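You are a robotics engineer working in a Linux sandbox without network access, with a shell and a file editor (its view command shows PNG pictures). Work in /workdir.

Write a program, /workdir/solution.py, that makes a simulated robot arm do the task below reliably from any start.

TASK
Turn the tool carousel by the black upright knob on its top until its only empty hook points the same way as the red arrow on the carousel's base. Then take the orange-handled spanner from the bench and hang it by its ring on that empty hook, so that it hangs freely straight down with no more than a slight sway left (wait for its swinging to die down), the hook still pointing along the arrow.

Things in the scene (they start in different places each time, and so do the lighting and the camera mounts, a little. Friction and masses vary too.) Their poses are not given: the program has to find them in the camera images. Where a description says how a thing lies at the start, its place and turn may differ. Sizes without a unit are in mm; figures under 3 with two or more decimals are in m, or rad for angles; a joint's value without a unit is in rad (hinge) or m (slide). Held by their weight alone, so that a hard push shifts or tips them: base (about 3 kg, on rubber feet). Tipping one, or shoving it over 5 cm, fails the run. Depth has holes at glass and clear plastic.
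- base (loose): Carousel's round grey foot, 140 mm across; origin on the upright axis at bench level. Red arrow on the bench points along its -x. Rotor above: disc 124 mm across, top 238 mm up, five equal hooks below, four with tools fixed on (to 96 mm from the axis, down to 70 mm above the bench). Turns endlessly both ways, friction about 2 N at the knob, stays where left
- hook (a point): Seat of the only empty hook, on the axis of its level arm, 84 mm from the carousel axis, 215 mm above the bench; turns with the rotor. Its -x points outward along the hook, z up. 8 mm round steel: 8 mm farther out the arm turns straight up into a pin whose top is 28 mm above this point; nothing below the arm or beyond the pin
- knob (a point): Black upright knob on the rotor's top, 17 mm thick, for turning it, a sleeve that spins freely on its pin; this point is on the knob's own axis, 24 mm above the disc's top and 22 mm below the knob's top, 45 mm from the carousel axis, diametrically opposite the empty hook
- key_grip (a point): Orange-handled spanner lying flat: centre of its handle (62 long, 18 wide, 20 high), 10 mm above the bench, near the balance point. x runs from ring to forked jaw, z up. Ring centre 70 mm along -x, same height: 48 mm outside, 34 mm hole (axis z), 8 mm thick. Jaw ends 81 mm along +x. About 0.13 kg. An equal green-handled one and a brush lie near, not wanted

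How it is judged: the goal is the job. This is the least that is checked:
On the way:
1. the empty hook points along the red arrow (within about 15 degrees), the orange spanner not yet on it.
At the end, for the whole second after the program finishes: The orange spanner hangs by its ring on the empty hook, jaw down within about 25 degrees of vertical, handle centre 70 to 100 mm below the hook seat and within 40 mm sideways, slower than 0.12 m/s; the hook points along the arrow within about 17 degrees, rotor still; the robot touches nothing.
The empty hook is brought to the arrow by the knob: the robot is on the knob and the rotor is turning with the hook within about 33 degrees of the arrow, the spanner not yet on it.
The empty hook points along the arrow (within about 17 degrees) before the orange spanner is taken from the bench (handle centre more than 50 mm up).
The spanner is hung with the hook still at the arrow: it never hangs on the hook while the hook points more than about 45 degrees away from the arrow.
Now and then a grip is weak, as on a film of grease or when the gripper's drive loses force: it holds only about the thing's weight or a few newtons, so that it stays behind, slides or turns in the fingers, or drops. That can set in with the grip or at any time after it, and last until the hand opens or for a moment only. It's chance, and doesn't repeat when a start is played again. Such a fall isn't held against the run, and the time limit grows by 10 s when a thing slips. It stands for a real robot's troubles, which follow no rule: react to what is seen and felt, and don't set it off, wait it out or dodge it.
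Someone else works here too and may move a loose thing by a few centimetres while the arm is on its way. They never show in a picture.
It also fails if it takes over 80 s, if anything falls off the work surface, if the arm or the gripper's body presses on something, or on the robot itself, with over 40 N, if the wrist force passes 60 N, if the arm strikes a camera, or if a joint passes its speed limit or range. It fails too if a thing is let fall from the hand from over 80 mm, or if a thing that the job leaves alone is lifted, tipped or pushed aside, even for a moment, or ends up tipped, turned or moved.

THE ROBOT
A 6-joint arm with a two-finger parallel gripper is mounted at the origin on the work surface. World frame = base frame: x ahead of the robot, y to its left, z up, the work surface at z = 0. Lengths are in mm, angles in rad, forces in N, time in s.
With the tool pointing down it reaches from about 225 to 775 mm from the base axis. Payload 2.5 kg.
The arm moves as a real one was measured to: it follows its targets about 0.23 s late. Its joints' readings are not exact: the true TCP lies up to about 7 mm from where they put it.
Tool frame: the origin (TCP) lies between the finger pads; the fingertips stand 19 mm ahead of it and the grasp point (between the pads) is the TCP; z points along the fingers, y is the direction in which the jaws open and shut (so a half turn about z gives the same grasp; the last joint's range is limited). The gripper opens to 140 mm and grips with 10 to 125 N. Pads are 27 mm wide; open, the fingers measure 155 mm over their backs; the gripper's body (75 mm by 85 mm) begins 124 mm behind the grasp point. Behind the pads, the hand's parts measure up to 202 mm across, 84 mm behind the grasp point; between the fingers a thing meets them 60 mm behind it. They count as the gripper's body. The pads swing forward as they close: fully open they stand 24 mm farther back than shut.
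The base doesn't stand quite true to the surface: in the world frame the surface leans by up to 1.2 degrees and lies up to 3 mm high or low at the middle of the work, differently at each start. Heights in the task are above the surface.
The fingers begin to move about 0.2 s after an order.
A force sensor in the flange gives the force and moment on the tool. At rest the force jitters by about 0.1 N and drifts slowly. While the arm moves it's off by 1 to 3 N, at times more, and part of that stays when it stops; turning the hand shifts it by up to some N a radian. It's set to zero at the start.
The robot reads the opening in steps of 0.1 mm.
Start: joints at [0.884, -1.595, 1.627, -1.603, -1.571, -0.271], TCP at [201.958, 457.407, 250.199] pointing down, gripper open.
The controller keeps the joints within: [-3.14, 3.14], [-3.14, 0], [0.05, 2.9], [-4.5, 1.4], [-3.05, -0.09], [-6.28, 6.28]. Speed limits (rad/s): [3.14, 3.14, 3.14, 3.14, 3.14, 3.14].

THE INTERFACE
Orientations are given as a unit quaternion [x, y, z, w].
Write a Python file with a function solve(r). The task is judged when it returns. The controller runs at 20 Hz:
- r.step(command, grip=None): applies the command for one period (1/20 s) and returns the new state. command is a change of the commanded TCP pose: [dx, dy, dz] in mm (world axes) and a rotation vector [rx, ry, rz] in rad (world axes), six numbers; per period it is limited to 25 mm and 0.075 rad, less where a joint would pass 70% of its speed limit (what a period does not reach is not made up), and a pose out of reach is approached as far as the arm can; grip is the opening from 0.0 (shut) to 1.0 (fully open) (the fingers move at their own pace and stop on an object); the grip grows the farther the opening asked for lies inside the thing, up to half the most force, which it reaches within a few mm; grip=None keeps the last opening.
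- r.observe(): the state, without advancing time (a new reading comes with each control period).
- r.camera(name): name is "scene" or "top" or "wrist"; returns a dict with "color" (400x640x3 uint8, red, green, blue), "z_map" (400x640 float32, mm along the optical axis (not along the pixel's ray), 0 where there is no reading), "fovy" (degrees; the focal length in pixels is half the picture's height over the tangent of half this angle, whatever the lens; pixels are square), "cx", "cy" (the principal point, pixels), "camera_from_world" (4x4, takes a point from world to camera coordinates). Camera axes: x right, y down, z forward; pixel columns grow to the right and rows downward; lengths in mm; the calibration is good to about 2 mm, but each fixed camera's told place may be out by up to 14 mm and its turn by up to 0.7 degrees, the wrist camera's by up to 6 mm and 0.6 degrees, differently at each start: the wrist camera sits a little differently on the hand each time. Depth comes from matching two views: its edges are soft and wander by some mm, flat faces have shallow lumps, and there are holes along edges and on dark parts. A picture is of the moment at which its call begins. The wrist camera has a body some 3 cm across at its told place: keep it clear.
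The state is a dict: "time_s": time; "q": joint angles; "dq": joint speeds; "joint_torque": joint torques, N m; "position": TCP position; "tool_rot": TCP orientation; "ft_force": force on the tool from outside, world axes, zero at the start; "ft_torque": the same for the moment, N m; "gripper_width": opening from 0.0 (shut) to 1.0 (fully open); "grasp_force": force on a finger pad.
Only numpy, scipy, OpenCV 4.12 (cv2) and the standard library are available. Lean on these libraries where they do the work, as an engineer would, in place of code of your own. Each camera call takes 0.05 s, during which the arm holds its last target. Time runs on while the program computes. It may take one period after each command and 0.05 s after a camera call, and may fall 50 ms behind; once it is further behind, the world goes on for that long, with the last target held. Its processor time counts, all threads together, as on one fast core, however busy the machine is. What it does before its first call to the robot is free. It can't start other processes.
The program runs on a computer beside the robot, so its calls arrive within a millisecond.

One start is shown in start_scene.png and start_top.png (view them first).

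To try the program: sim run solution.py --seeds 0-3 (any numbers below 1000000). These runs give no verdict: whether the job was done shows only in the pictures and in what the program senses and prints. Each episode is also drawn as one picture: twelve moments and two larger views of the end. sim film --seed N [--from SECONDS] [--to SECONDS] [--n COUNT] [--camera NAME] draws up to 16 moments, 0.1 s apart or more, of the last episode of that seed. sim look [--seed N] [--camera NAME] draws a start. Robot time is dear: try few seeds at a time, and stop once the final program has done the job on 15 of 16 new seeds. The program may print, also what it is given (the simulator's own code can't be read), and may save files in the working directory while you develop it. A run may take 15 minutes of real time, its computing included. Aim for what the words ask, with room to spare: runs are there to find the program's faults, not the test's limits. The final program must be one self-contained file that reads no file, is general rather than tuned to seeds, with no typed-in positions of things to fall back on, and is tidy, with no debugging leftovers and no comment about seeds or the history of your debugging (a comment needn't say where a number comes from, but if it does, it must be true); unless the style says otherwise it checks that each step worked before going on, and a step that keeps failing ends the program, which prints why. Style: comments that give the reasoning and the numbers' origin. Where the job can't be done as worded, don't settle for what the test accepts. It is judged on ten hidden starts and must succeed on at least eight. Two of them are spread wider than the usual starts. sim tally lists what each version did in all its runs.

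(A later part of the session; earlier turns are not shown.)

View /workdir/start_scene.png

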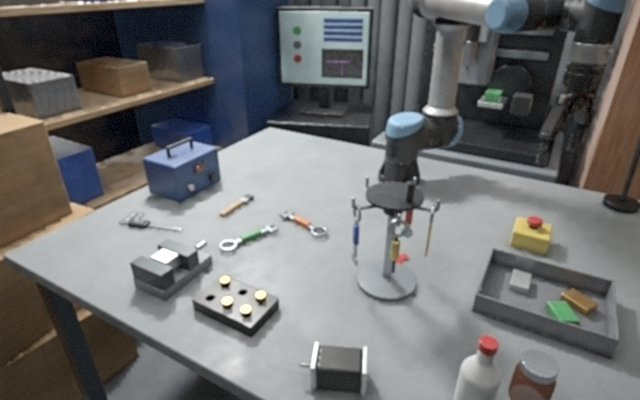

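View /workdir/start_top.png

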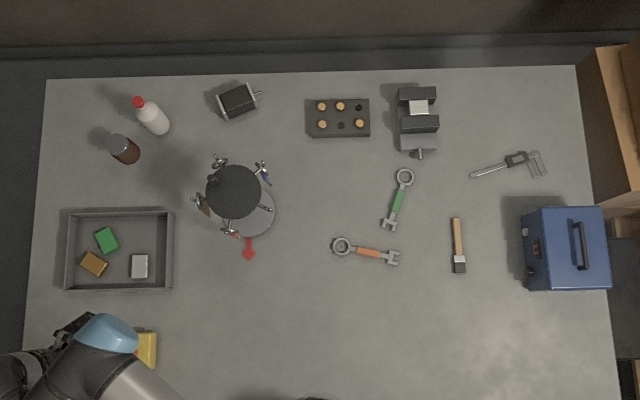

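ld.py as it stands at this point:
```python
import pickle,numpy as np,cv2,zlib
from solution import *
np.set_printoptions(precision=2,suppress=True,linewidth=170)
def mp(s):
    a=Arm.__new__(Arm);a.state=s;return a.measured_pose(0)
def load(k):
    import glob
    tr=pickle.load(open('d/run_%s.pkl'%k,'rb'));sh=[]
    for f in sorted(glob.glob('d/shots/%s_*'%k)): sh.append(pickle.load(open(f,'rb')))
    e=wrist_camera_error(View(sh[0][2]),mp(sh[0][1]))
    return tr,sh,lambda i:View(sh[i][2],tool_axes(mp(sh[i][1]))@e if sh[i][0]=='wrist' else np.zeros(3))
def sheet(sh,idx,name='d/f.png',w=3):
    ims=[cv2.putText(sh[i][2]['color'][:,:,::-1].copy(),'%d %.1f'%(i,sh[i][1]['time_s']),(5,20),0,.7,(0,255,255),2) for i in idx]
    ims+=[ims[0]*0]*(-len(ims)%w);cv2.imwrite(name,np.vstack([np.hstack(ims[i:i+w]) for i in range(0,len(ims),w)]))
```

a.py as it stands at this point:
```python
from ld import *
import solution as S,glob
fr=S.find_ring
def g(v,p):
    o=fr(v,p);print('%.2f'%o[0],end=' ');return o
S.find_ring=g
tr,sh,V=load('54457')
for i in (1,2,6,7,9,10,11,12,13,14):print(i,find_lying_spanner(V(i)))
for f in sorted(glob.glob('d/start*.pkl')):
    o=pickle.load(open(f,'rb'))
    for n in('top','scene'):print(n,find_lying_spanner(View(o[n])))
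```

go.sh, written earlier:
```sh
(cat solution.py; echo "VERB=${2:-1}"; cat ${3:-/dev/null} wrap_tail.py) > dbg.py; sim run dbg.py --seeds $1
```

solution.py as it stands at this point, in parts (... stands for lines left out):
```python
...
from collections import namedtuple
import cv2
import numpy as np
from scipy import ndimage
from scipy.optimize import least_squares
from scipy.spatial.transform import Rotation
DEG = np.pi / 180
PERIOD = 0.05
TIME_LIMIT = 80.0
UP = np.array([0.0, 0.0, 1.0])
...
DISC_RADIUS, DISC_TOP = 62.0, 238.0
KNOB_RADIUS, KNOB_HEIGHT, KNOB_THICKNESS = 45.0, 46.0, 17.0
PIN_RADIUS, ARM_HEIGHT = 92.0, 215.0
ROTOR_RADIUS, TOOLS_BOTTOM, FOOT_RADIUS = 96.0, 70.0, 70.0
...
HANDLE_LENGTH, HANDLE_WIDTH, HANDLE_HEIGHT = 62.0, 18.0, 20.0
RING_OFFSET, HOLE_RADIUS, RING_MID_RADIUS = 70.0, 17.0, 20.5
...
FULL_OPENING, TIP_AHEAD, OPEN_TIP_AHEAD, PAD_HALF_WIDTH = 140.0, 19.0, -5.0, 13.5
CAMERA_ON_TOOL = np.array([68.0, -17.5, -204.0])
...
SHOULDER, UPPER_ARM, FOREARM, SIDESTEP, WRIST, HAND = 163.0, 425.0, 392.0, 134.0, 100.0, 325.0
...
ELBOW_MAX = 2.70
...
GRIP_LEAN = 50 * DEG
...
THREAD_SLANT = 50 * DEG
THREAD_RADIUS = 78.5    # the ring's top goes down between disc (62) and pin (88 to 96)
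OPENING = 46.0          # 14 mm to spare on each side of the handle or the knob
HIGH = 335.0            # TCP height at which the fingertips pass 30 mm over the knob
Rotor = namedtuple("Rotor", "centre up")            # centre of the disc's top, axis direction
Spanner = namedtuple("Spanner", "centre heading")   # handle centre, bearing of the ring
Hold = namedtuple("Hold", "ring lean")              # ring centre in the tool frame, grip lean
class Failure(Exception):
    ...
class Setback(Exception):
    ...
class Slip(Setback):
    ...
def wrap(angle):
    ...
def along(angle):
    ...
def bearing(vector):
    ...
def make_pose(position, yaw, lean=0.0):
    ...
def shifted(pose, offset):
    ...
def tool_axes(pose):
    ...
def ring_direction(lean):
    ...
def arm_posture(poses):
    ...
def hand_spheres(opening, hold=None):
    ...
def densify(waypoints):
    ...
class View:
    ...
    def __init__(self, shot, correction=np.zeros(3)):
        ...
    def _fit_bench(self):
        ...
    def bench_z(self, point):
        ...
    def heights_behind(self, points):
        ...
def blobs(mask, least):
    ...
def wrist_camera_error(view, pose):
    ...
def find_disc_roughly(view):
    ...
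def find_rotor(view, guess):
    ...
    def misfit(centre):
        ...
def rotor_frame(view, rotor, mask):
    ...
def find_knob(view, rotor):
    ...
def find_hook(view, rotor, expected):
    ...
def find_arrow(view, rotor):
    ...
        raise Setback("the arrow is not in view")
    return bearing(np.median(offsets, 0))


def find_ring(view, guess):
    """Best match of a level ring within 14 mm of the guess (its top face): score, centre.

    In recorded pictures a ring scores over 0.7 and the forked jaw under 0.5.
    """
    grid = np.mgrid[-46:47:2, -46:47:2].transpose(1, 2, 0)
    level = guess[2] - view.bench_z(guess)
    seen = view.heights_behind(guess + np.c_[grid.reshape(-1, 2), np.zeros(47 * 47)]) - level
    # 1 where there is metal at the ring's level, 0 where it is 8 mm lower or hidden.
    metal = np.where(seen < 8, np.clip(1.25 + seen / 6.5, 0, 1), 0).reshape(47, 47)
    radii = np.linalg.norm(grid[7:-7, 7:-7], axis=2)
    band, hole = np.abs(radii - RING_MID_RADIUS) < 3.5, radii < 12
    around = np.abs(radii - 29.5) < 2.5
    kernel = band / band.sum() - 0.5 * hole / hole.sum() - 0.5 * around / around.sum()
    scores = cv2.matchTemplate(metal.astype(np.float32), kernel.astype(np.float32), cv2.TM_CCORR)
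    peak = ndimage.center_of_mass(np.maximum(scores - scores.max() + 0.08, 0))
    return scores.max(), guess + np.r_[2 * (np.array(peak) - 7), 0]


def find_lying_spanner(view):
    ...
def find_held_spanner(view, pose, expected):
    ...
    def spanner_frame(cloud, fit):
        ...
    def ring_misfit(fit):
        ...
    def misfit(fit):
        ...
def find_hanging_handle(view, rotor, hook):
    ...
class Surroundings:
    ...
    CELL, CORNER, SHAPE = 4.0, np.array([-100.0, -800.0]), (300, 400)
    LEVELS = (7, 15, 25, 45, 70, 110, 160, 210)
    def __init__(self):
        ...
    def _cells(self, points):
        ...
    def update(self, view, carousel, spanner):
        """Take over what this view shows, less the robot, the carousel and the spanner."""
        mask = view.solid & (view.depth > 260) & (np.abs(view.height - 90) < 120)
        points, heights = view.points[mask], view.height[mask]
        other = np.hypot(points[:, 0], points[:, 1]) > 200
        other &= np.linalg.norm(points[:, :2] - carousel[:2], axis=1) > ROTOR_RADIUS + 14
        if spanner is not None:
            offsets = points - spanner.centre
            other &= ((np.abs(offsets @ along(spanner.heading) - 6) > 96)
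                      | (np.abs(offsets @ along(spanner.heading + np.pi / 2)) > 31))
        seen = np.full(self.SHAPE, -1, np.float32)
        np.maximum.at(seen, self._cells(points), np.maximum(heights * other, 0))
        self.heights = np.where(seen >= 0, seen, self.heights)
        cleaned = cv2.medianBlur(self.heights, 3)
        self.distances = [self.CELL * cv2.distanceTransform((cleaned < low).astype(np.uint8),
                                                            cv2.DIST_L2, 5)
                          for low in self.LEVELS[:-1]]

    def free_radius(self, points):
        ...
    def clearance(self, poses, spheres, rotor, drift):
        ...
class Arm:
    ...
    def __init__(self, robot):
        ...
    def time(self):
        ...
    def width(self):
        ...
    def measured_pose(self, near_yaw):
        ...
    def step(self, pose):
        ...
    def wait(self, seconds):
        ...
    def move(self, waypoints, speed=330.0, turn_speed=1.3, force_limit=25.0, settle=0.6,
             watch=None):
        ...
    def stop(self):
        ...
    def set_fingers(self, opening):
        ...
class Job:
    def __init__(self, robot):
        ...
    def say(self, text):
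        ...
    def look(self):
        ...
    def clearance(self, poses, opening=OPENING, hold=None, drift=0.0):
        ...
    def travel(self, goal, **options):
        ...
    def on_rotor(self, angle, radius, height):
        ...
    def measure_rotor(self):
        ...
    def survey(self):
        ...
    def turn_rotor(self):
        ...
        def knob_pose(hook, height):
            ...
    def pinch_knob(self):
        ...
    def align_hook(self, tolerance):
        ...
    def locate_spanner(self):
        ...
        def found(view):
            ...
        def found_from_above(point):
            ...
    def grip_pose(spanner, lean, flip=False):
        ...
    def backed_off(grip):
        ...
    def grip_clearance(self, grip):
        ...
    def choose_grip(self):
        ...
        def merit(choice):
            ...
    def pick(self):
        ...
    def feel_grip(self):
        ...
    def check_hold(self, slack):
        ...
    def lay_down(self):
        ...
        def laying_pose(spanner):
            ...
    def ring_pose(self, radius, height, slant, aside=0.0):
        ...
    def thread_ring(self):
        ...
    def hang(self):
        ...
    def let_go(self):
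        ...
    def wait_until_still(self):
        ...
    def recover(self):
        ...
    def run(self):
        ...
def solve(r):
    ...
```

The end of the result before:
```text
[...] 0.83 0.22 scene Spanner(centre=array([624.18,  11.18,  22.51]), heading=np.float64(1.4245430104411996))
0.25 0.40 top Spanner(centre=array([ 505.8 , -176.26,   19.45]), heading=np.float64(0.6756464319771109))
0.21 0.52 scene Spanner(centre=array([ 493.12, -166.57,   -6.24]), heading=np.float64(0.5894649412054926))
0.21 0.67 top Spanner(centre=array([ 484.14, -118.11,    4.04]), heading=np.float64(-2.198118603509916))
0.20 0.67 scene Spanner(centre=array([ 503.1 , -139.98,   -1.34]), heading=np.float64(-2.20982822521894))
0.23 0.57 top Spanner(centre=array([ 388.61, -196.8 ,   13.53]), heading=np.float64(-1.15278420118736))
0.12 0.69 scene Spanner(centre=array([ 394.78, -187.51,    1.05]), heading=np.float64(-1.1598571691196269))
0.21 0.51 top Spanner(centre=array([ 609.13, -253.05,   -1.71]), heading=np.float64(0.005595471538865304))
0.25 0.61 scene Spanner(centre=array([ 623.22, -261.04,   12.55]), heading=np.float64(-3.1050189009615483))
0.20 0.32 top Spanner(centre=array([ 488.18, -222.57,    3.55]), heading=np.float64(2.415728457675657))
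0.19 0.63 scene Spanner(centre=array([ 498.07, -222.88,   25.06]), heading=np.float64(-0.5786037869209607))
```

```bash
cd /workdir; sed -i 's/In recorded pictures a ring scores over 0.7 and the forked jaw under 0.5./In recorded wrist pictures a ring scored about 0.85 and the forked jaw about 0.25./; s/along(spanner.heading) - 6) > 96)/along(spanner.heading)) > 101)/' solution.py; rm d/shots/*; bash go.sh 3-6
```

```text
seed 3: ran (42.55 s, 0.65 s of it while the program computed)
  peaks (forces smoothed over 0.04 s; joint_speed as a share of its limit): {'wrist_N': 4.93, 'joint_speed': 0.47}; upsets: ['base was moved 25 mm at 6.3 s']
  printed:
       0.6 wrist_camera_error [ 0.5 -0.4  5.1]
       0.6 find_lying_spanner [array([ 389.5, -197. ,   13.7]), -1.154]
       3.0 find_rotor [array([656. , 149.6, 231.7]), array([-0., -0.,  1.])]
       3.0 find_knob 91.4
       3.0 find_arrow -166.6
       3.0 find_lying_spanner None
      3.0 s  the hook is -78.0 degrees from the arrow
       5.1 find_rotor [array([657.2, 148.3, 232.1]), array([-0., -0.,  1.])]
       5.1 find_knob 88.9
       6.0 find_rotor [array([657. , 148.3, 232. ]), array([-0., -0.,  1.])]
       6.0 find_knob 88.5
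       7.2 find_rotor [array([644. , 169.2, 231.9]), array([-0., -0.,  1.])]
      8.3 s  turning: the carousel has been moved
       10.5 find_rotor [array([643.2, 171.1, 231.5]), array([-0., -0.,  1.])]
       10.5 find_knob 90.7
       10.5 find_arrow -166.6
       10.5 find_lying_spanner None
     10.4 s  the hook is -77.3 degrees from the arrow
       12.6 find_rotor [array([644.5, 169.7, 232. ]), array([-0., -0.,  1.])]
       12.6 find_knob 88.7
       13.6 find_rotor [array([644.2, 169.5, 231.9]), array([-0., -0.,  1.])]
       13.6 find_knob 88.7
       14.8 find_rotor [array([643.9, 169.1, 231.8]), array([-0., -0.,  1.])]
       21.9 find_rotor [array([643.4, 170.8, 231.5]), array([-0., -0.,  1.])]
       21.9 find_knob 15.1
       21.9 find_arrow -167.2
       21.9 find_lying_spanner None
     21.9 s  the hook is -2.4 degrees from the arrow
       21.9 find_lying_spanner None
       24.1 find_lying_spanner [array([ 388. , -182.5,   -0.9]), -1.128]
       25.9 find_lying_spanner [array([ 388.8, -186.4,    0.7]), -1.129]
     28.9 s  the spanner is in the hand
       29.0 find_held_spanner [array([ 52.7,   0.1, -36.9]), 0.867]
       31.2 find_rotor [array([642.2, 170.2, 231.9]), array([-0., -0.,  1.])]
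       31.2 find_held_spanner [array([ 52.6,   0. , -36.9]), 0.865]
       31.2 find_hook -164.3
       32.5 find_rotor [array([642.2, 169.7, 231.3]), array([-0., -0.,  1.])]
       32.5 find_held_spanner [array([ 52.8,   0. , -37.1]), 0.866]
     41.2 s  done: the spanner hangs, swaying by 1.4 mm
    log 51639
seed 4: ran (32.69 s, 0.84 s of it while the program computed)
  peaks (forces smoothed over 0.04 s; joint_speed as a share of its limit): {'wrist_N': 7.33, 'joint_speed': 0.48}
  printed:
       0.6 wrist_camera_error [-0.7 -0.4 -1.8]
       0.7 find_lying_spanner [array([ 487.3, -223.1,    3.6]), 2.529]
       2.9 find_rotor [array([573.5, 141.2, 231. ]), array([0., 0., 1.])]
       2.9 find_knob -155.8
       2.9 find_arrow 177.8
       2.9 find_lying_spanner None
      2.8 s  the hook is 153.6 degrees from the arrow
       3.9 find_rotor [array([572.3, 140.3, 231.5]), array([ 0., -0.,  1.])]
       3.9 find_knob -155.4
       4.9 find_rotor [array([572.5, 140.4, 231.5]), array([ 0., -0.,  1.])]
       4.9 find_knob -155.5
       6.1 find_rotor [array([572.7, 140.2, 231.5]), array([ 0., -0.,  1.])]
       14.6 find_rotor [array([574.2, 141.3, 230.6]), array([0., 0., 1.])]
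       14.6 find_knob -0.9
       14.6 find_arrow 177.7
       14.6 find_lying_spanner [array([ 498.9, -221.4,    5. ]), -0.518]
     14.6 s  the hook is -1.4 degrees from the arrow
       14.6 find_lying_spanner [array([ 498.9, -221.4,    5. ]), -0.518]
       17.7 find_lying_spanner [array([ 498.5, -223.3,    8.8]), -0.545]
     20.8 s  the spanner is in the hand
       20.8 find_held_spanner [array([ 56.3,   1.7, -40.9]), 0.868]
       23.0 find_rotor [array([573. , 142.3, 230.7]), array([0., 0., 1.])]
       23.0 find_held_spanner [array([ 56.4,   1.2, -41.1]), 0.868]
       23.0 find_hook 179.3
       24.2 find_rotor [array([572.8, 141.8, 230.9]), array([ 0., -0.,  1.])]
       24.2 find_held_spanner [array([ 56.2,   1.6, -40.6]), 0.865]
     31.3 s  done: the spanner hangs, swaying by 1.3 mm
    log 53581
seed 5: ran (38.24 s, 0.79 s of it while the program computed)
  peaks (forces smoothed over 0.04 s; joint_speed as a share of its limit): {'wrist_N': 4.09, 'joint_speed': 0.53}
  printed:
       0.6 wrist_camera_error [-3.5 -1.9  0.9]
       0.6 find_lying_spanner [array([ 610.4, -255.6,   -1.6]), -3.119]
       3.0 find_rotor [array([617.5, 101.5, 231. ]), array([ 0., -0.,  1.])]
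       3.0 find_knob 70.4
       3.0 find_arrow -175.7
       3.0 find_lying_spanner [array([ 614.3, -250.3,   -4.5]), -3.121]
      3.0 s  the hook is -66.1 degrees from the arrow
       5.4 find_rotor [array([617.1, 100.6, 231.2]), array([ 0., -0.,  1.])]
       5.4 find_knob 68.4
       6.3 find_rotor [array([616.9, 100.4, 231.2]), array([ 0., -0.,  1.])]
       6.3 find_knob 68.5
       7.5 find_rotor [array([616.7, 100.1, 231.1]), array([ 0., -0.,  1.])]
       14.4 find_rotor [array([617.6, 100.8, 230.8]), array([ 0., -0.,  1.])]
       14.4 find_knob 5.7
       14.4 find_arrow -176.3
       14.4 find_lying_spanner [array([ 615.1, -250.1,   -4.6]), -3.105]
     14.4 s  the hook is -2.0 degrees from the arrow
       14.5 find_lying_spanner [array([ 615.1, -250.1,   -4.6]), -3.105]
       18.9 find_lying_spanner [array([ 612.2, -250.8,   -0.6]), -3.096]
     22.0 s  the spanner is in the hand
       22.1 find_held_spanner [array([ 52.4,   0.4, -38.3]), 0.879]
       25.8 find_rotor [array([616.7, 100.6, 231.3]), array([ 0., -0.,  1.])]
       25.8 find_held_spanner [array([ 52.3,   0.5, -38.2]), 0.878]
       25.8 find_hook -174.1
       27.1 find_rotor [array([615.8, 100.3, 230.9]), array([ 0., -0.,  1.])]
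       27.1 find_held_spanner [array([ 52.3,   0.4, -38.3]), 0.878]
     36.9 s  done: the spanner hangs, swaying by 1.5 mm
    log 52890
seed 6: ran (33.64 s, 0.79 s of it while the program computed)
  peaks (forces smoothed over 0.04 s; joint_speed as a share of its limit): {'wrist_N': 8.29, 'joint_speed': 0.46}
  printed:
       0.6 wrist_camera_error [ 0.9 -2.1  6.9]
       0.6 find_lying_spanner [array([ 494.3, -318.5,   19.6]), -0.997]
       2.9 find_rotor [array([604.2, 203.4, 231.4]), array([ 0., -0.,  1.])]
       2.9 find_knob -48.7
       2.9 find_arrow -173.6
       2.9 find_lying_spanner None
      2.8 s  the hook is 55.1 degrees from the arrow
       5.1 find_rotor [array([604.4, 200.8, 232.5]), array([ 0., -0.,  1.])]
       5.1 find_knob -48.4
       6.0 find_rotor [array([604.2, 200.9, 232.5]), array([ 0., -0.,  1.])]
       6.0 find_knob -48.4
       7.2 find_rotor [array([604.3, 201.2, 232.4]), array([ 0., -0.,  1.])]
       13.9 find_rotor [array([604.3, 203.7, 231.1]), array([ 0., -0.,  1.])]
       13.9 find_knob 6.0
       13.9 find_arrow -173.9
       13.9 find_lying_spanner None
     13.8 s  the hook is 0.1 degrees from the arrow
       13.9 find_lying_spanner None
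       16.4 find_lying_spanner [array([ 494.4, -309.9,    4.6]), -1.002]
       18.2 find_lying_spanner [array([ 496.9, -313.8,    7.2]), -1.009]
     21.3 s  the spanner is in the hand
       21.3 find_held_spanner [array([ 56.7,   1.5, -41. ]), 0.866]
       23.8 find_rotor [array([603. , 204.2, 231.2]), array([ 0., -0.,  1.])]
       23.8 find_held_spanner [array([ 56.4,   1.8, -40.9]), 0.864]
       23.8 find_hook -173.9
       25.1 find_rotor [array([603.1, 203.6, 231.4]), array([ 0., -0.,  1.])]
       25.1 find_held_spanner [array([ 56.6,   1.6, -41.1]), 0.864]
     32.3 s  done: the spanner hangs, swaying by 0.6 mm
    log 54095
seed 3 drawn, picture: /workdir/pics/film_16_3.png
seed 4 drawn, picture: /workdir/pics/film_16_4.png
seed 5 drawn, picture: /workdir/pics/film_16_5.png
seed 6 drawn, picture: /workdir/pics/film_16_6.png
4 run
```

```bash
cd /workdir; cat > a.py <<'E'
from ld import *
import sys
for k,t0,t1 in(('54095',19,32),('52890',27,34)):
  tr,sh,V=load(k)
  for s,c,g in tr:
    if t0<s['time_s']<t1 and round(s['time_s']*20)%4==0 and not (k=='54095' and 21.3<s['time_s']<25):
        p=mp(s);print('%.2f'%s['time_s'],p,s['ft_force'],'%.1f %.1f %.1f'%(g*140,s['gripper_width']*140,s['grasp_force']),s['q'][2].round(2))
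  print([(i,round(s[1]['time_s'],1)) for i,s in enumerate(sh)])
  ro=find_rotor(V(6),find_disc_roughly(V(1)));h=find_knob(V(6),ro)+np.pi
  print(np.array([find_hanging_handle(V(i),ro,h) for i in range(13,len(sh))]).T)
tr,sh,V=load('54095');sheet(sh,[7,8,9,10,11,12])
E
python3 a.py; sim film --seed 6 --from 25 --to 31 --n 16 --camera wrist
```

View /workdir/d/f.png

```text
19.19 [ 499.05 -317.27   43.91   -1.01   -0.87] [-1.17 -7.31 -3.  ] 46.0 46.0 0.0 0.71
19.39 [ 498.96 -317.13   38.75   -1.01   -0.87] [-1.44 -7.67 -3.22] 46.0 46.0 0.0 0.72
19.59 [ 498.92 -317.14   31.37   -1.01   -0.87] [-0.97 -7.65 -3.08] 46.0 46.0 0.0 0.73
19.79 [ 498.92 -317.04   25.27   -1.01   -0.87] [-0.95 -7.5  -3.39] 46.0 46.0 0.0 0.74
19.99 [ 498.9  -317.04   23.18   -1.01   -0.87] [-1.18 -7.17 -3.21] 46.0 46.0 0.0 0.74
20.19 [ 498.92 -317.04   22.79   -1.01   -0.87] [-1.34 -7.15 -3.29] 0.0 46.0 0.0 0.74
20.39 [ 498.89 -317.08   22.95   -1.01   -0.87] [-1.24 -7.38 -0.35] 0.0 14.7 62.3 0.74
20.59 [ 498.91 -317.03   23.     -1.01   -0.87] [-1.33 -6.36 -2.33] 0.0 14.7 62.2 0.74
20.79 [ 498.87 -317.01   28.07   -1.01   -0.87] [-1.45 -7.22 -5.89] 0.0 14.7 62.0 0.74
20.99 [ 498.99 -317.18   44.17   -1.01   -0.87] [-1.86 -7.13 -4.55] 0.0 14.7 62.0 0.71
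21.19 [ 499.   -317.18   54.58   -1.01   -0.87] [-1.29 -7.45 -5.2 ] 0.0 14.7 62.0 0.7
25.19 [450.71 189.27 225.25   0.11  -0.17] [ 3.46 -5.11 -1.23] 0.0 14.7 62.0 1.55
25.39 [450.63 188.9  223.36   0.11  -0.17] [ 3.52 -4.79 -1.28] 0.0 14.7 62.0 1.56
25.59 [450.42 188.54 216.37   0.11  -0.17] [ 2.98 -5.39 -1.92] 0.0 14.7 62.0 1.58
25.79 [450.16 188.6  207.     0.11  -0.17] [ 3.44 -4.62 -1.25] 0.0 14.7 62.0 1.6
25.99 [449.89 188.69 197.12   0.11  -0.17] [ 2.98 -5.13 -1.28] 0.0 14.7 62.0 1.62
26.19 [449.67 188.79 189.01   0.11  -0.17] [ 3.31 -5.09 -1.99] 0.0 14.7 62.0 1.64
26.39 [449.56 188.84 185.87   0.11  -0.17] [ 3.26 -5.03 -1.82] 0.0 14.7 62.0 1.65
26.59 [450.51 188.91 183.78   0.11  -0.15] [ 3.71 -4.67 -1.4 ] 0.0 14.7 62.0 1.67
26.79 [454.72 189.38 176.44   0.11  -0.06] [ 3.25 -4.4   0.25] 0.0 14.7 61.9 1.75
26.99 [461.53 190.18 166.71   0.11   0.07] [ 3.49 -4.95 -0.83] 0.0 14.7 62.0 1.88
27.19 [469.94 191.1  157.39   0.11   0.21] [ 3.48 -4.73  1.43] 0.0 14.7 62.0 2.02
27.39 [479.55 192.15 149.3    0.11   0.35] [ 3.03 -4.66  1.77] 0.0 14.7 62.1 2.14
27.59 [490.11 193.29 142.59   0.11   0.49] [ 3.53 -4.76  3.14] 0.0 14.7 62.1 2.26
27.79 [500.09 194.38 137.72   0.11   0.62] [ 3.43 -5.02  4.1 ] 0.0 14.7 62.0 2.37
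27.99 [504.37 194.79 136.27   0.11   0.69] [ 5.39 -5.01  4.65] 0.0 14.7 61.8 2.42
28.19 [505.31 194.89 136.51   0.11   0.7 ] [ 5.69 -4.89  5.44] 0.0 14.7 61.7 2.43
28.39 [505.47 194.89 136.52   0.11   0.71] [ 5.96 -4.54  5.48] 0.0 14.7 61.8 2.43
28.59 [505.5  194.92 136.18   0.11   0.71] [ 6.14 -4.63  7.71] 0.0 14.7 61.8 2.43
28.79 [505.55 194.91 135.28   0.11   0.71] [ 7.33 -4.54 11.94] 0.0 14.7 62.0 2.44
28.99 [505.67 194.91 135.55   0.11   0.71] [ 7.04 -4.92  7.9 ] 0.0 14.7 61.9 2.44
29.19 [505.76 194.9  135.81   0.11   0.71] [ 7.09 -5.05  6.36] 0.0 14.7 61.9 2.44
29.39 [505.77 194.9  135.86   0.11   0.71] [ 7.1  -4.7   5.93] 46.0 14.7 61.9 2.44
29.59 [505.51 194.93 135.5    0.11   0.71] [ 3.64 -4.96  4.28] 46.0 37.1 0.0 2.44
29.79 [505.47 194.92 135.44   0.11   0.71] [ 3.81 -4.7   4.42] 46.0 46.0 0.0 2.44
29.99 [504.3  194.81 135.74   0.11   0.7 ] [ 3.83 -4.53  4.48] 46.0 46.0 0.0 2.43
30.19 [495.77 193.92 140.41   0.11   0.62] [ 3.43 -3.97  2.8 ] 46.0 46.0 0.0 2.38
30.39 [479.28 192.07 151.01   0.11   0.5 ] [ 3.65 -4.71  3.54] 46.0 46.0 0.0 2.29
30.59 [459.16 189.64 164.77   0.11   0.43] [ 3.79 -4.46  2.4 ] 46.0 46.0 0.0 2.24
30.79 [440.57 187.29 178.27   0.11   0.4 ] [ 3.67 -4.33  2.34] 46.0 46.0 0.0 2.22
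30.99 [430.78 186.02 185.32   0.11   0.39] [ 4.   -4.47  2.59] 46.0 46.0 0.0 2.21
31.19 [428.31 185.69 186.87   0.11   0.38] [ 4.08 -4.55  2.57] 46.0 46.0 0.0 2.2
[(0, 0.0), (1, 0.6), (2, 2.8), (3, 5.1), (4, 6.0), (5, 7.2), (6, 13.8), (7, 16.4), (8, 18.1), (9, 21.3), (10, 23.8), (11, 25.0), (12, 31.2), (13, 31.3), (14, 31.3), (15, 31.4), (16, 31.4), (17, 31.5), (18, 31.5), (19, 31.6), (20, 31.6), (21, 31.7), (22, 31.7), (23, 31.8), (24, 31.8), (25, 31.9), (26, 31.9), (27, 32.0), (28, 32.0), (29, 32.1), (30, 32.1), (31, 32.2), (32, 32.2), (33, 32.3)]
[[ -6.18  -6.23  -6.49  -6.44  -6.51  -6.39  -6.09  -6.32  -6.55  -6.46  -6.37  -6.4   -6.35  -6.41  -6.34  -6.3   -6.33  -6.4   -6.5   -6.42  -6.35]
 [  2.48   2.52   2.66   2.37   2.3    1.97   1.89   1.62   1.39   1.47   1.58   1.7    2.03   2.     2.33   2.3    2.32   2.03   1.88   1.85   1.62]
 [-66.4  -66.34 -66.55 -66.08 -65.9  -66.79 -67.07 -66.6  -66.55 -67.28 -66.75 -66.93 -66.82 -66.34 -66.08 -66.53 -66.73 -66.4  -66.39 -66.4  -67.46]]
27.19 [467.9   84.82 226.5    0.1   -0.18] [ 5.94 -0.98 -1.8 ] 0.0 14.9 62.1 1.57
27.39 [467.51  84.71 224.49   0.1   -0.18] [ 5.47 -0.9  -1.54] 0.0 14.9 62.1 1.57
27.59 [467.08  84.74 217.43   0.1   -0.18] [ 5.91 -1.27 -1.57] 0.0 14.9 62.1 1.59
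27.79 [466.88  84.92 208.06   0.1   -0.18] [ 5.27 -0.79 -1.64] 0.0 14.9 62.1 1.61
27.99 [466.76  85.16 198.15   0.1   -0.18] [ 6.21 -1.   -1.08] 0.0 14.9 62.1 1.64
28.19 [466.65  85.29 190.02   0.1   -0.18] [ 5.32 -0.39 -1.63] 0.0 14.9 62.1 1.65
28.39 [466.59  85.4  186.95   0.1   -0.18] [ 6.03 -0.46 -1.79] 0.0 14.9 62.1 1.66
28.59 [467.49  85.44 184.9    0.1   -0.16] [ 5.55 -0.68 -1.3 ] 0.0 14.9 62.0 1.68
28.79 [471.35  85.85 177.98   0.1   -0.07] [ 3.65 -1.3  -0.84] 0.0 14.9 62.0 1.77
28.99 [477.68  86.52 168.74   0.1    0.05] [ 3.62 -1.1  -1.35] 0.0 14.9 62.0 1.9
29.19 [485.51  87.26 159.86   0.1    0.19] [ 1.63 -1.63 -0.4 ] 0.0 14.9 62.0 2.03
29.39 [494.45  88.15 152.06   0.1    0.33] [ 0.42 -1.86 -0.77] 0.0 14.9 62.0 2.17
29.59 [504.34  89.08 145.62   0.1    0.47] [ 0.18 -2.12  0.21] 0.0 14.9 62.0 2.29
29.79 [513.72  89.99 140.73   0.1    0.6 ] [-1.93 -1.2  -1.21] 0.0 14.9 62.1 2.4
29.99 [517.7   90.67 139.27   0.1    0.67] [-1.64 -1.74 -0.56] 0.0 14.9 62.1 2.46
30.19 [518.58  90.86 139.42   0.1    0.69] [-1.47 -1.67 -1.23] 0.0 14.9 62.0 2.47
30.39 [518.72  90.91 139.45   0.1    0.69] [-1.21 -1.27 -1.07] 0.0 14.9 61.9 2.48
30.59 [518.71  90.92 139.11   0.1    0.69] [-0.97 -1.21 -0.44] 0.0 14.9 61.9 2.48
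30.79 [518.44  90.92 137.76   0.1    0.69] [ 0.12 -1.41 -0.72] 0.0 14.9 61.8 2.48
30.99 [518.11  90.9  136.02   0.1    0.69] [ 1.21 -1.43 -0.02] 0.0 14.9 61.7 2.48
31.19 [518.05  90.91 135.12   0.1    0.69] [ 1.73 -1.35  1.28] 0.0 14.9 61.8 2.49
31.39 [518.1   90.94 135.51   0.1    0.69] [ 1.53 -1.23  0.03] 0.0 14.9 61.8 2.49
31.59 [518.12  90.94 135.65   0.1    0.69] [ 1.3  -1.33 -0.63] 0.0 14.9 61.9 2.49
31.79 [518.13  90.94 135.68   0.1    0.69] [ 1.14 -1.39 -0.87] 46.0 14.9 61.8 2.49
31.99 [518.07  90.92 135.63   0.1    0.69] [-1.97 -1.74  0.16] 46.0 46.0 0.0 2.49
32.19 [517.96  90.86 135.59   0.1    0.69] [-1.64 -1.76 -0.05] 46.0 46.0 0.0 2.48
32.39 [513.52  90.34 137.57   0.1    0.66] [-1.25 -1.69 -1.17] 46.0 46.0 0.0 2.46
32.59 [500.05  88.62 145.86   0.1    0.55] [ 0.48 -1.71  0.46] 46.0 46.0 0.0 2.38
32.79 [480.6   86.75 158.32   0.1    0.46] [ 2.07 -1.61 -0.37] 46.0 46.0 0.0 2.3
32.99 [460.36  84.93 171.7    0.1    0.41] [ 0.78 -0.86  0.69] 46.0 46.0 0.0 2.27
33.19 [446.56  83.73 180.96   0.1    0.39] [ 1.4  -1.87  0.13] 46.0 46.0 0.0 2.26
33.39 [442.27  83.4  183.61   0.1    0.39] [ 0.8  -1.59  0.34] 46.0 46.0 0.0 2.25
[(0, 0.0), (1, 0.6), (2, 3.0), (3, 5.3), (4, 6.3), (5, 7.5), (6, 14.4), (7, 18.9), (8, 22.0), (9, 25.8), (10, 27.0), (11, 33.5), (12, 33.5), (13, 33.6), (14, 33.6), (15, 33.7), (16, 33.7), (17, 33.8), (18, 33.8), (19, 33.9), (20, 33.9), (21, 34.0), (22, 34.0), (23, 34.1), (24, 34.1), (25, 34.2), (26, 34.2), (27, 34.3), (28, 34.3), (29, 34.4), (30, 34.4), (31, 34.5), (32, 34.5), (33, 34.6), (34, 34.6), (35, 34.7)]
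[[ -3.46  -5.26  -6.69  -5.93  -4.11  -2.96  -3.16  -4.37  -6.21  -6.42  -5.37  -3.64  -3.13  -3.7   -5.13  -6.24  -5.45  -4.2   -3.51  -3.74  -5.15  -6.    -5.75]
 [  1.     0.41   0.53   1.45   2.7    3.99   4.98   5.34   5.21   4.33   3.82   2.77   1.76   1.13   0.78   1.09   1.96   3.02   4.28   4.79   5.05   4.96   4.27]
 [-66.36 -67.39 -67.17 -66.85 -66.89 -65.97 -66.1  -66.55 -67.12 -66.84 -67.54 -66.49 -66.14 -66.24 -66.96 -67.84 -66.84 -67.17 -66.21 -66.37 -67.06 -66.93 -66.15]]
picture: /workdir/pics/part_0_6.png
```

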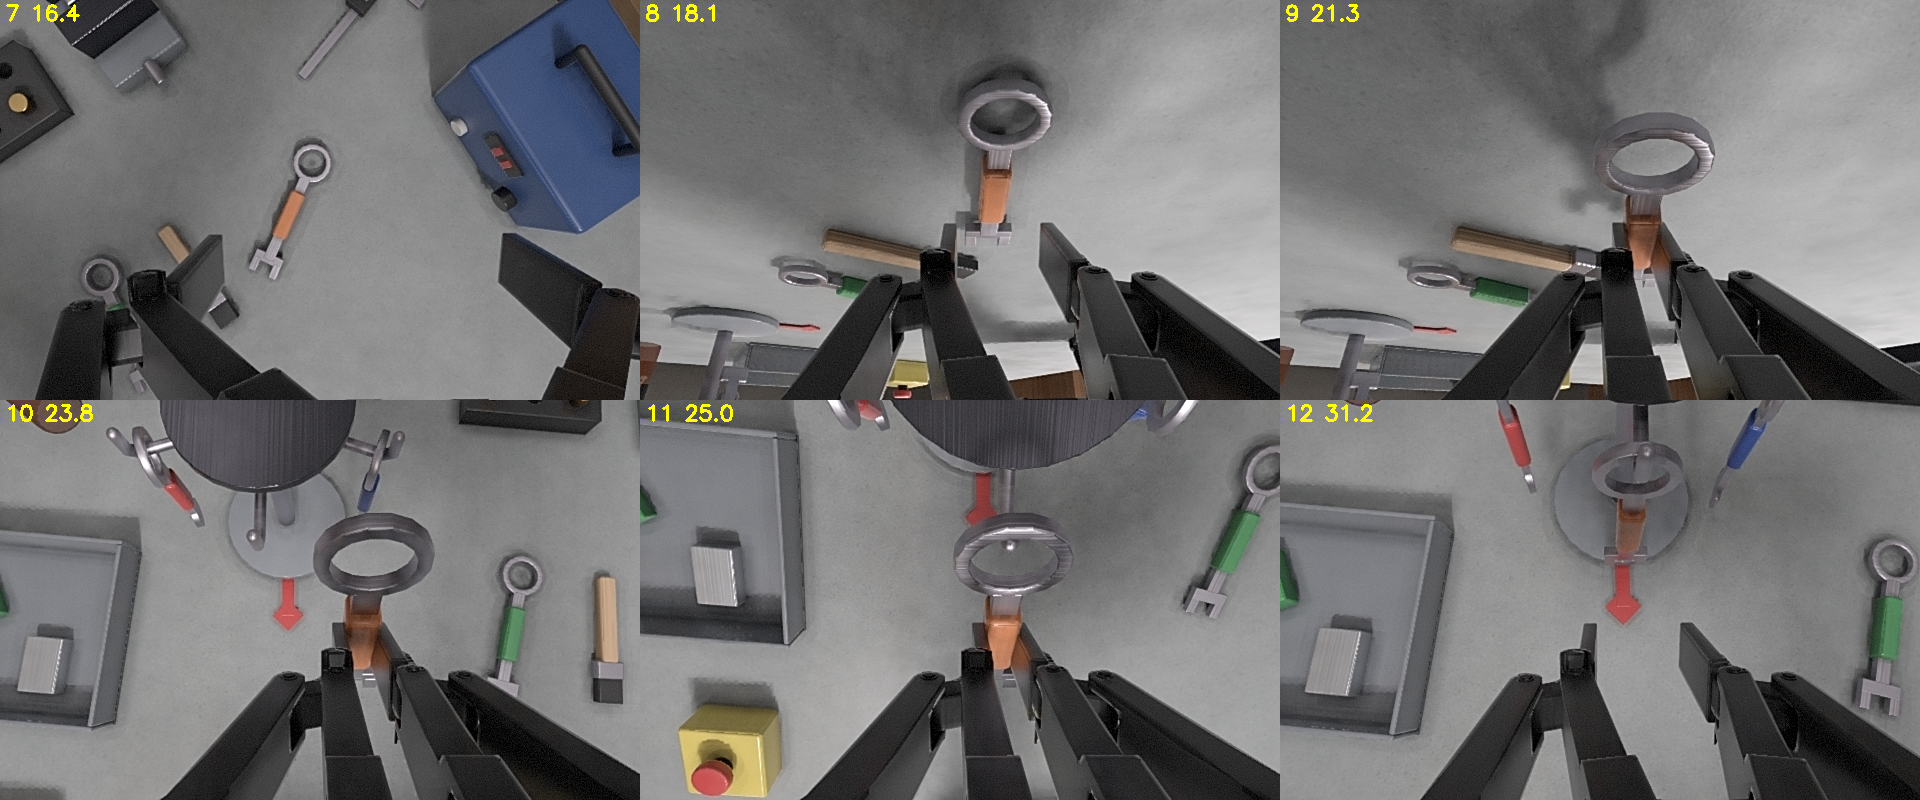

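```bash
cd /workdir; (cat solution.py; cat <<'E'
def solve(r):
    np.set_printoptions(precision=2,suppress=True)
    j=Job(r);a=j.arm;print(j.camera_error)
    pts=np.array([[x,y,0.] for x in(380,420) for y in(-100,0,100,200,-200)]);p=pts[np.argmax(np.minimum(j.surroundings.free_radius(pts),np.linalg.norm(pts[:,:2]-j.spanner.centre[:2],axis=1)-100).clip(0,100)-.01*abs(pts[:,1]+50))]
    a.opening=16
    for lean in(0,-GRIP_LEAN):
        drop=TIP_AHEAD*np.cos(lean)+PAD_HALF_WIDTH*abs(np.sin(lean))
        j.travel(make_pose(p+[0,0,75],-np.pi/2,lean));v=j.look();b=v.bench_z(p)
        a.move([make_pose(p+[0,0,b+drop+7],-np.pi/2,lean)],speed=80,settle=.2);f=a.state['ft_force'][2];out=[]
        for i in range(70):
            a.step(shifted(a.pose,-.2*UP));out.append((a.state['position'][2]-b-drop,a.state['ft_force'][2]-f))
            if out[-1][1]>5:break
        print(lean,np.array(out[-6:]).T);a.move([shifted(a.pose,40*UP)],force_limit=100)
E
) > t.py; sim run t.py --seeds 4-6
```

```text
seed 4: ran (13.38 s, 0.38 s of it while the program computed)
  peaks (forces smoothed over 0.04 s; joint_speed as a share of its limit): {'wrist_N': 17.41, 'joint_speed': 0.33}
  printed:
    [-0.73 -0.43 -1.77]
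    0 [[ 4.69  4.48  4.28  4.09  3.89  3.83]
     [ 0.3   0.43  0.51  0.26  4.01 11.98]]
    -0.8726646259971648 [[ 2.69  2.5   2.31  2.11  1.97  1.86]
     [-0.35 -0.06  0.57  2.2   4.16  7.12]]
seed 5: ran (13.87 s, 0.82 s of it while the program computed)
  peaks (forces smoothed over 0.04 s; joint_speed as a share of its limit): {'wrist_N': 16.25, 'joint_speed': 0.33}
  printed:
    [-3.54 -1.87  0.89]
    0 [[ 4.69  4.48  4.27  4.08  3.9   3.79]
     [ 0.05  0.01  0.02  0.13  4.44 10.68]]
    -0.8726646259971648 [[3.06 2.88 2.67 2.49 2.33 2.2 ]
     [0.64 0.32 0.51 1.8  4.18 6.33]]
seed 6: ran (13.48 s, 0.28 s of it while the program computed)
  peaks (forces smoothed over 0.04 s; joint_speed as a share of its limit): {'wrist_N': 12.07, 'joint_speed': 0.39}
  printed:
    [ 0.94 -2.09  6.87]
    0 [[4.26 4.05 3.88 3.68 3.46 3.32]
     [0.3  0.63 0.35 0.4  0.74 7.37]]
    -0.8726646259971648 [[ 2.27  2.06  1.86  1.7   1.53  1.37]
     [ 0.12  0.06 -0.19  1.22  3.16  5.44]]
seed 4 drawn, picture: /workdir/pics/film_19_4.png
seed 5 drawn, picture: /workdir/pics/film_19_5.png
seed 6 drawn, picture: /workdir/pics/film_19_6.png
3 run
```

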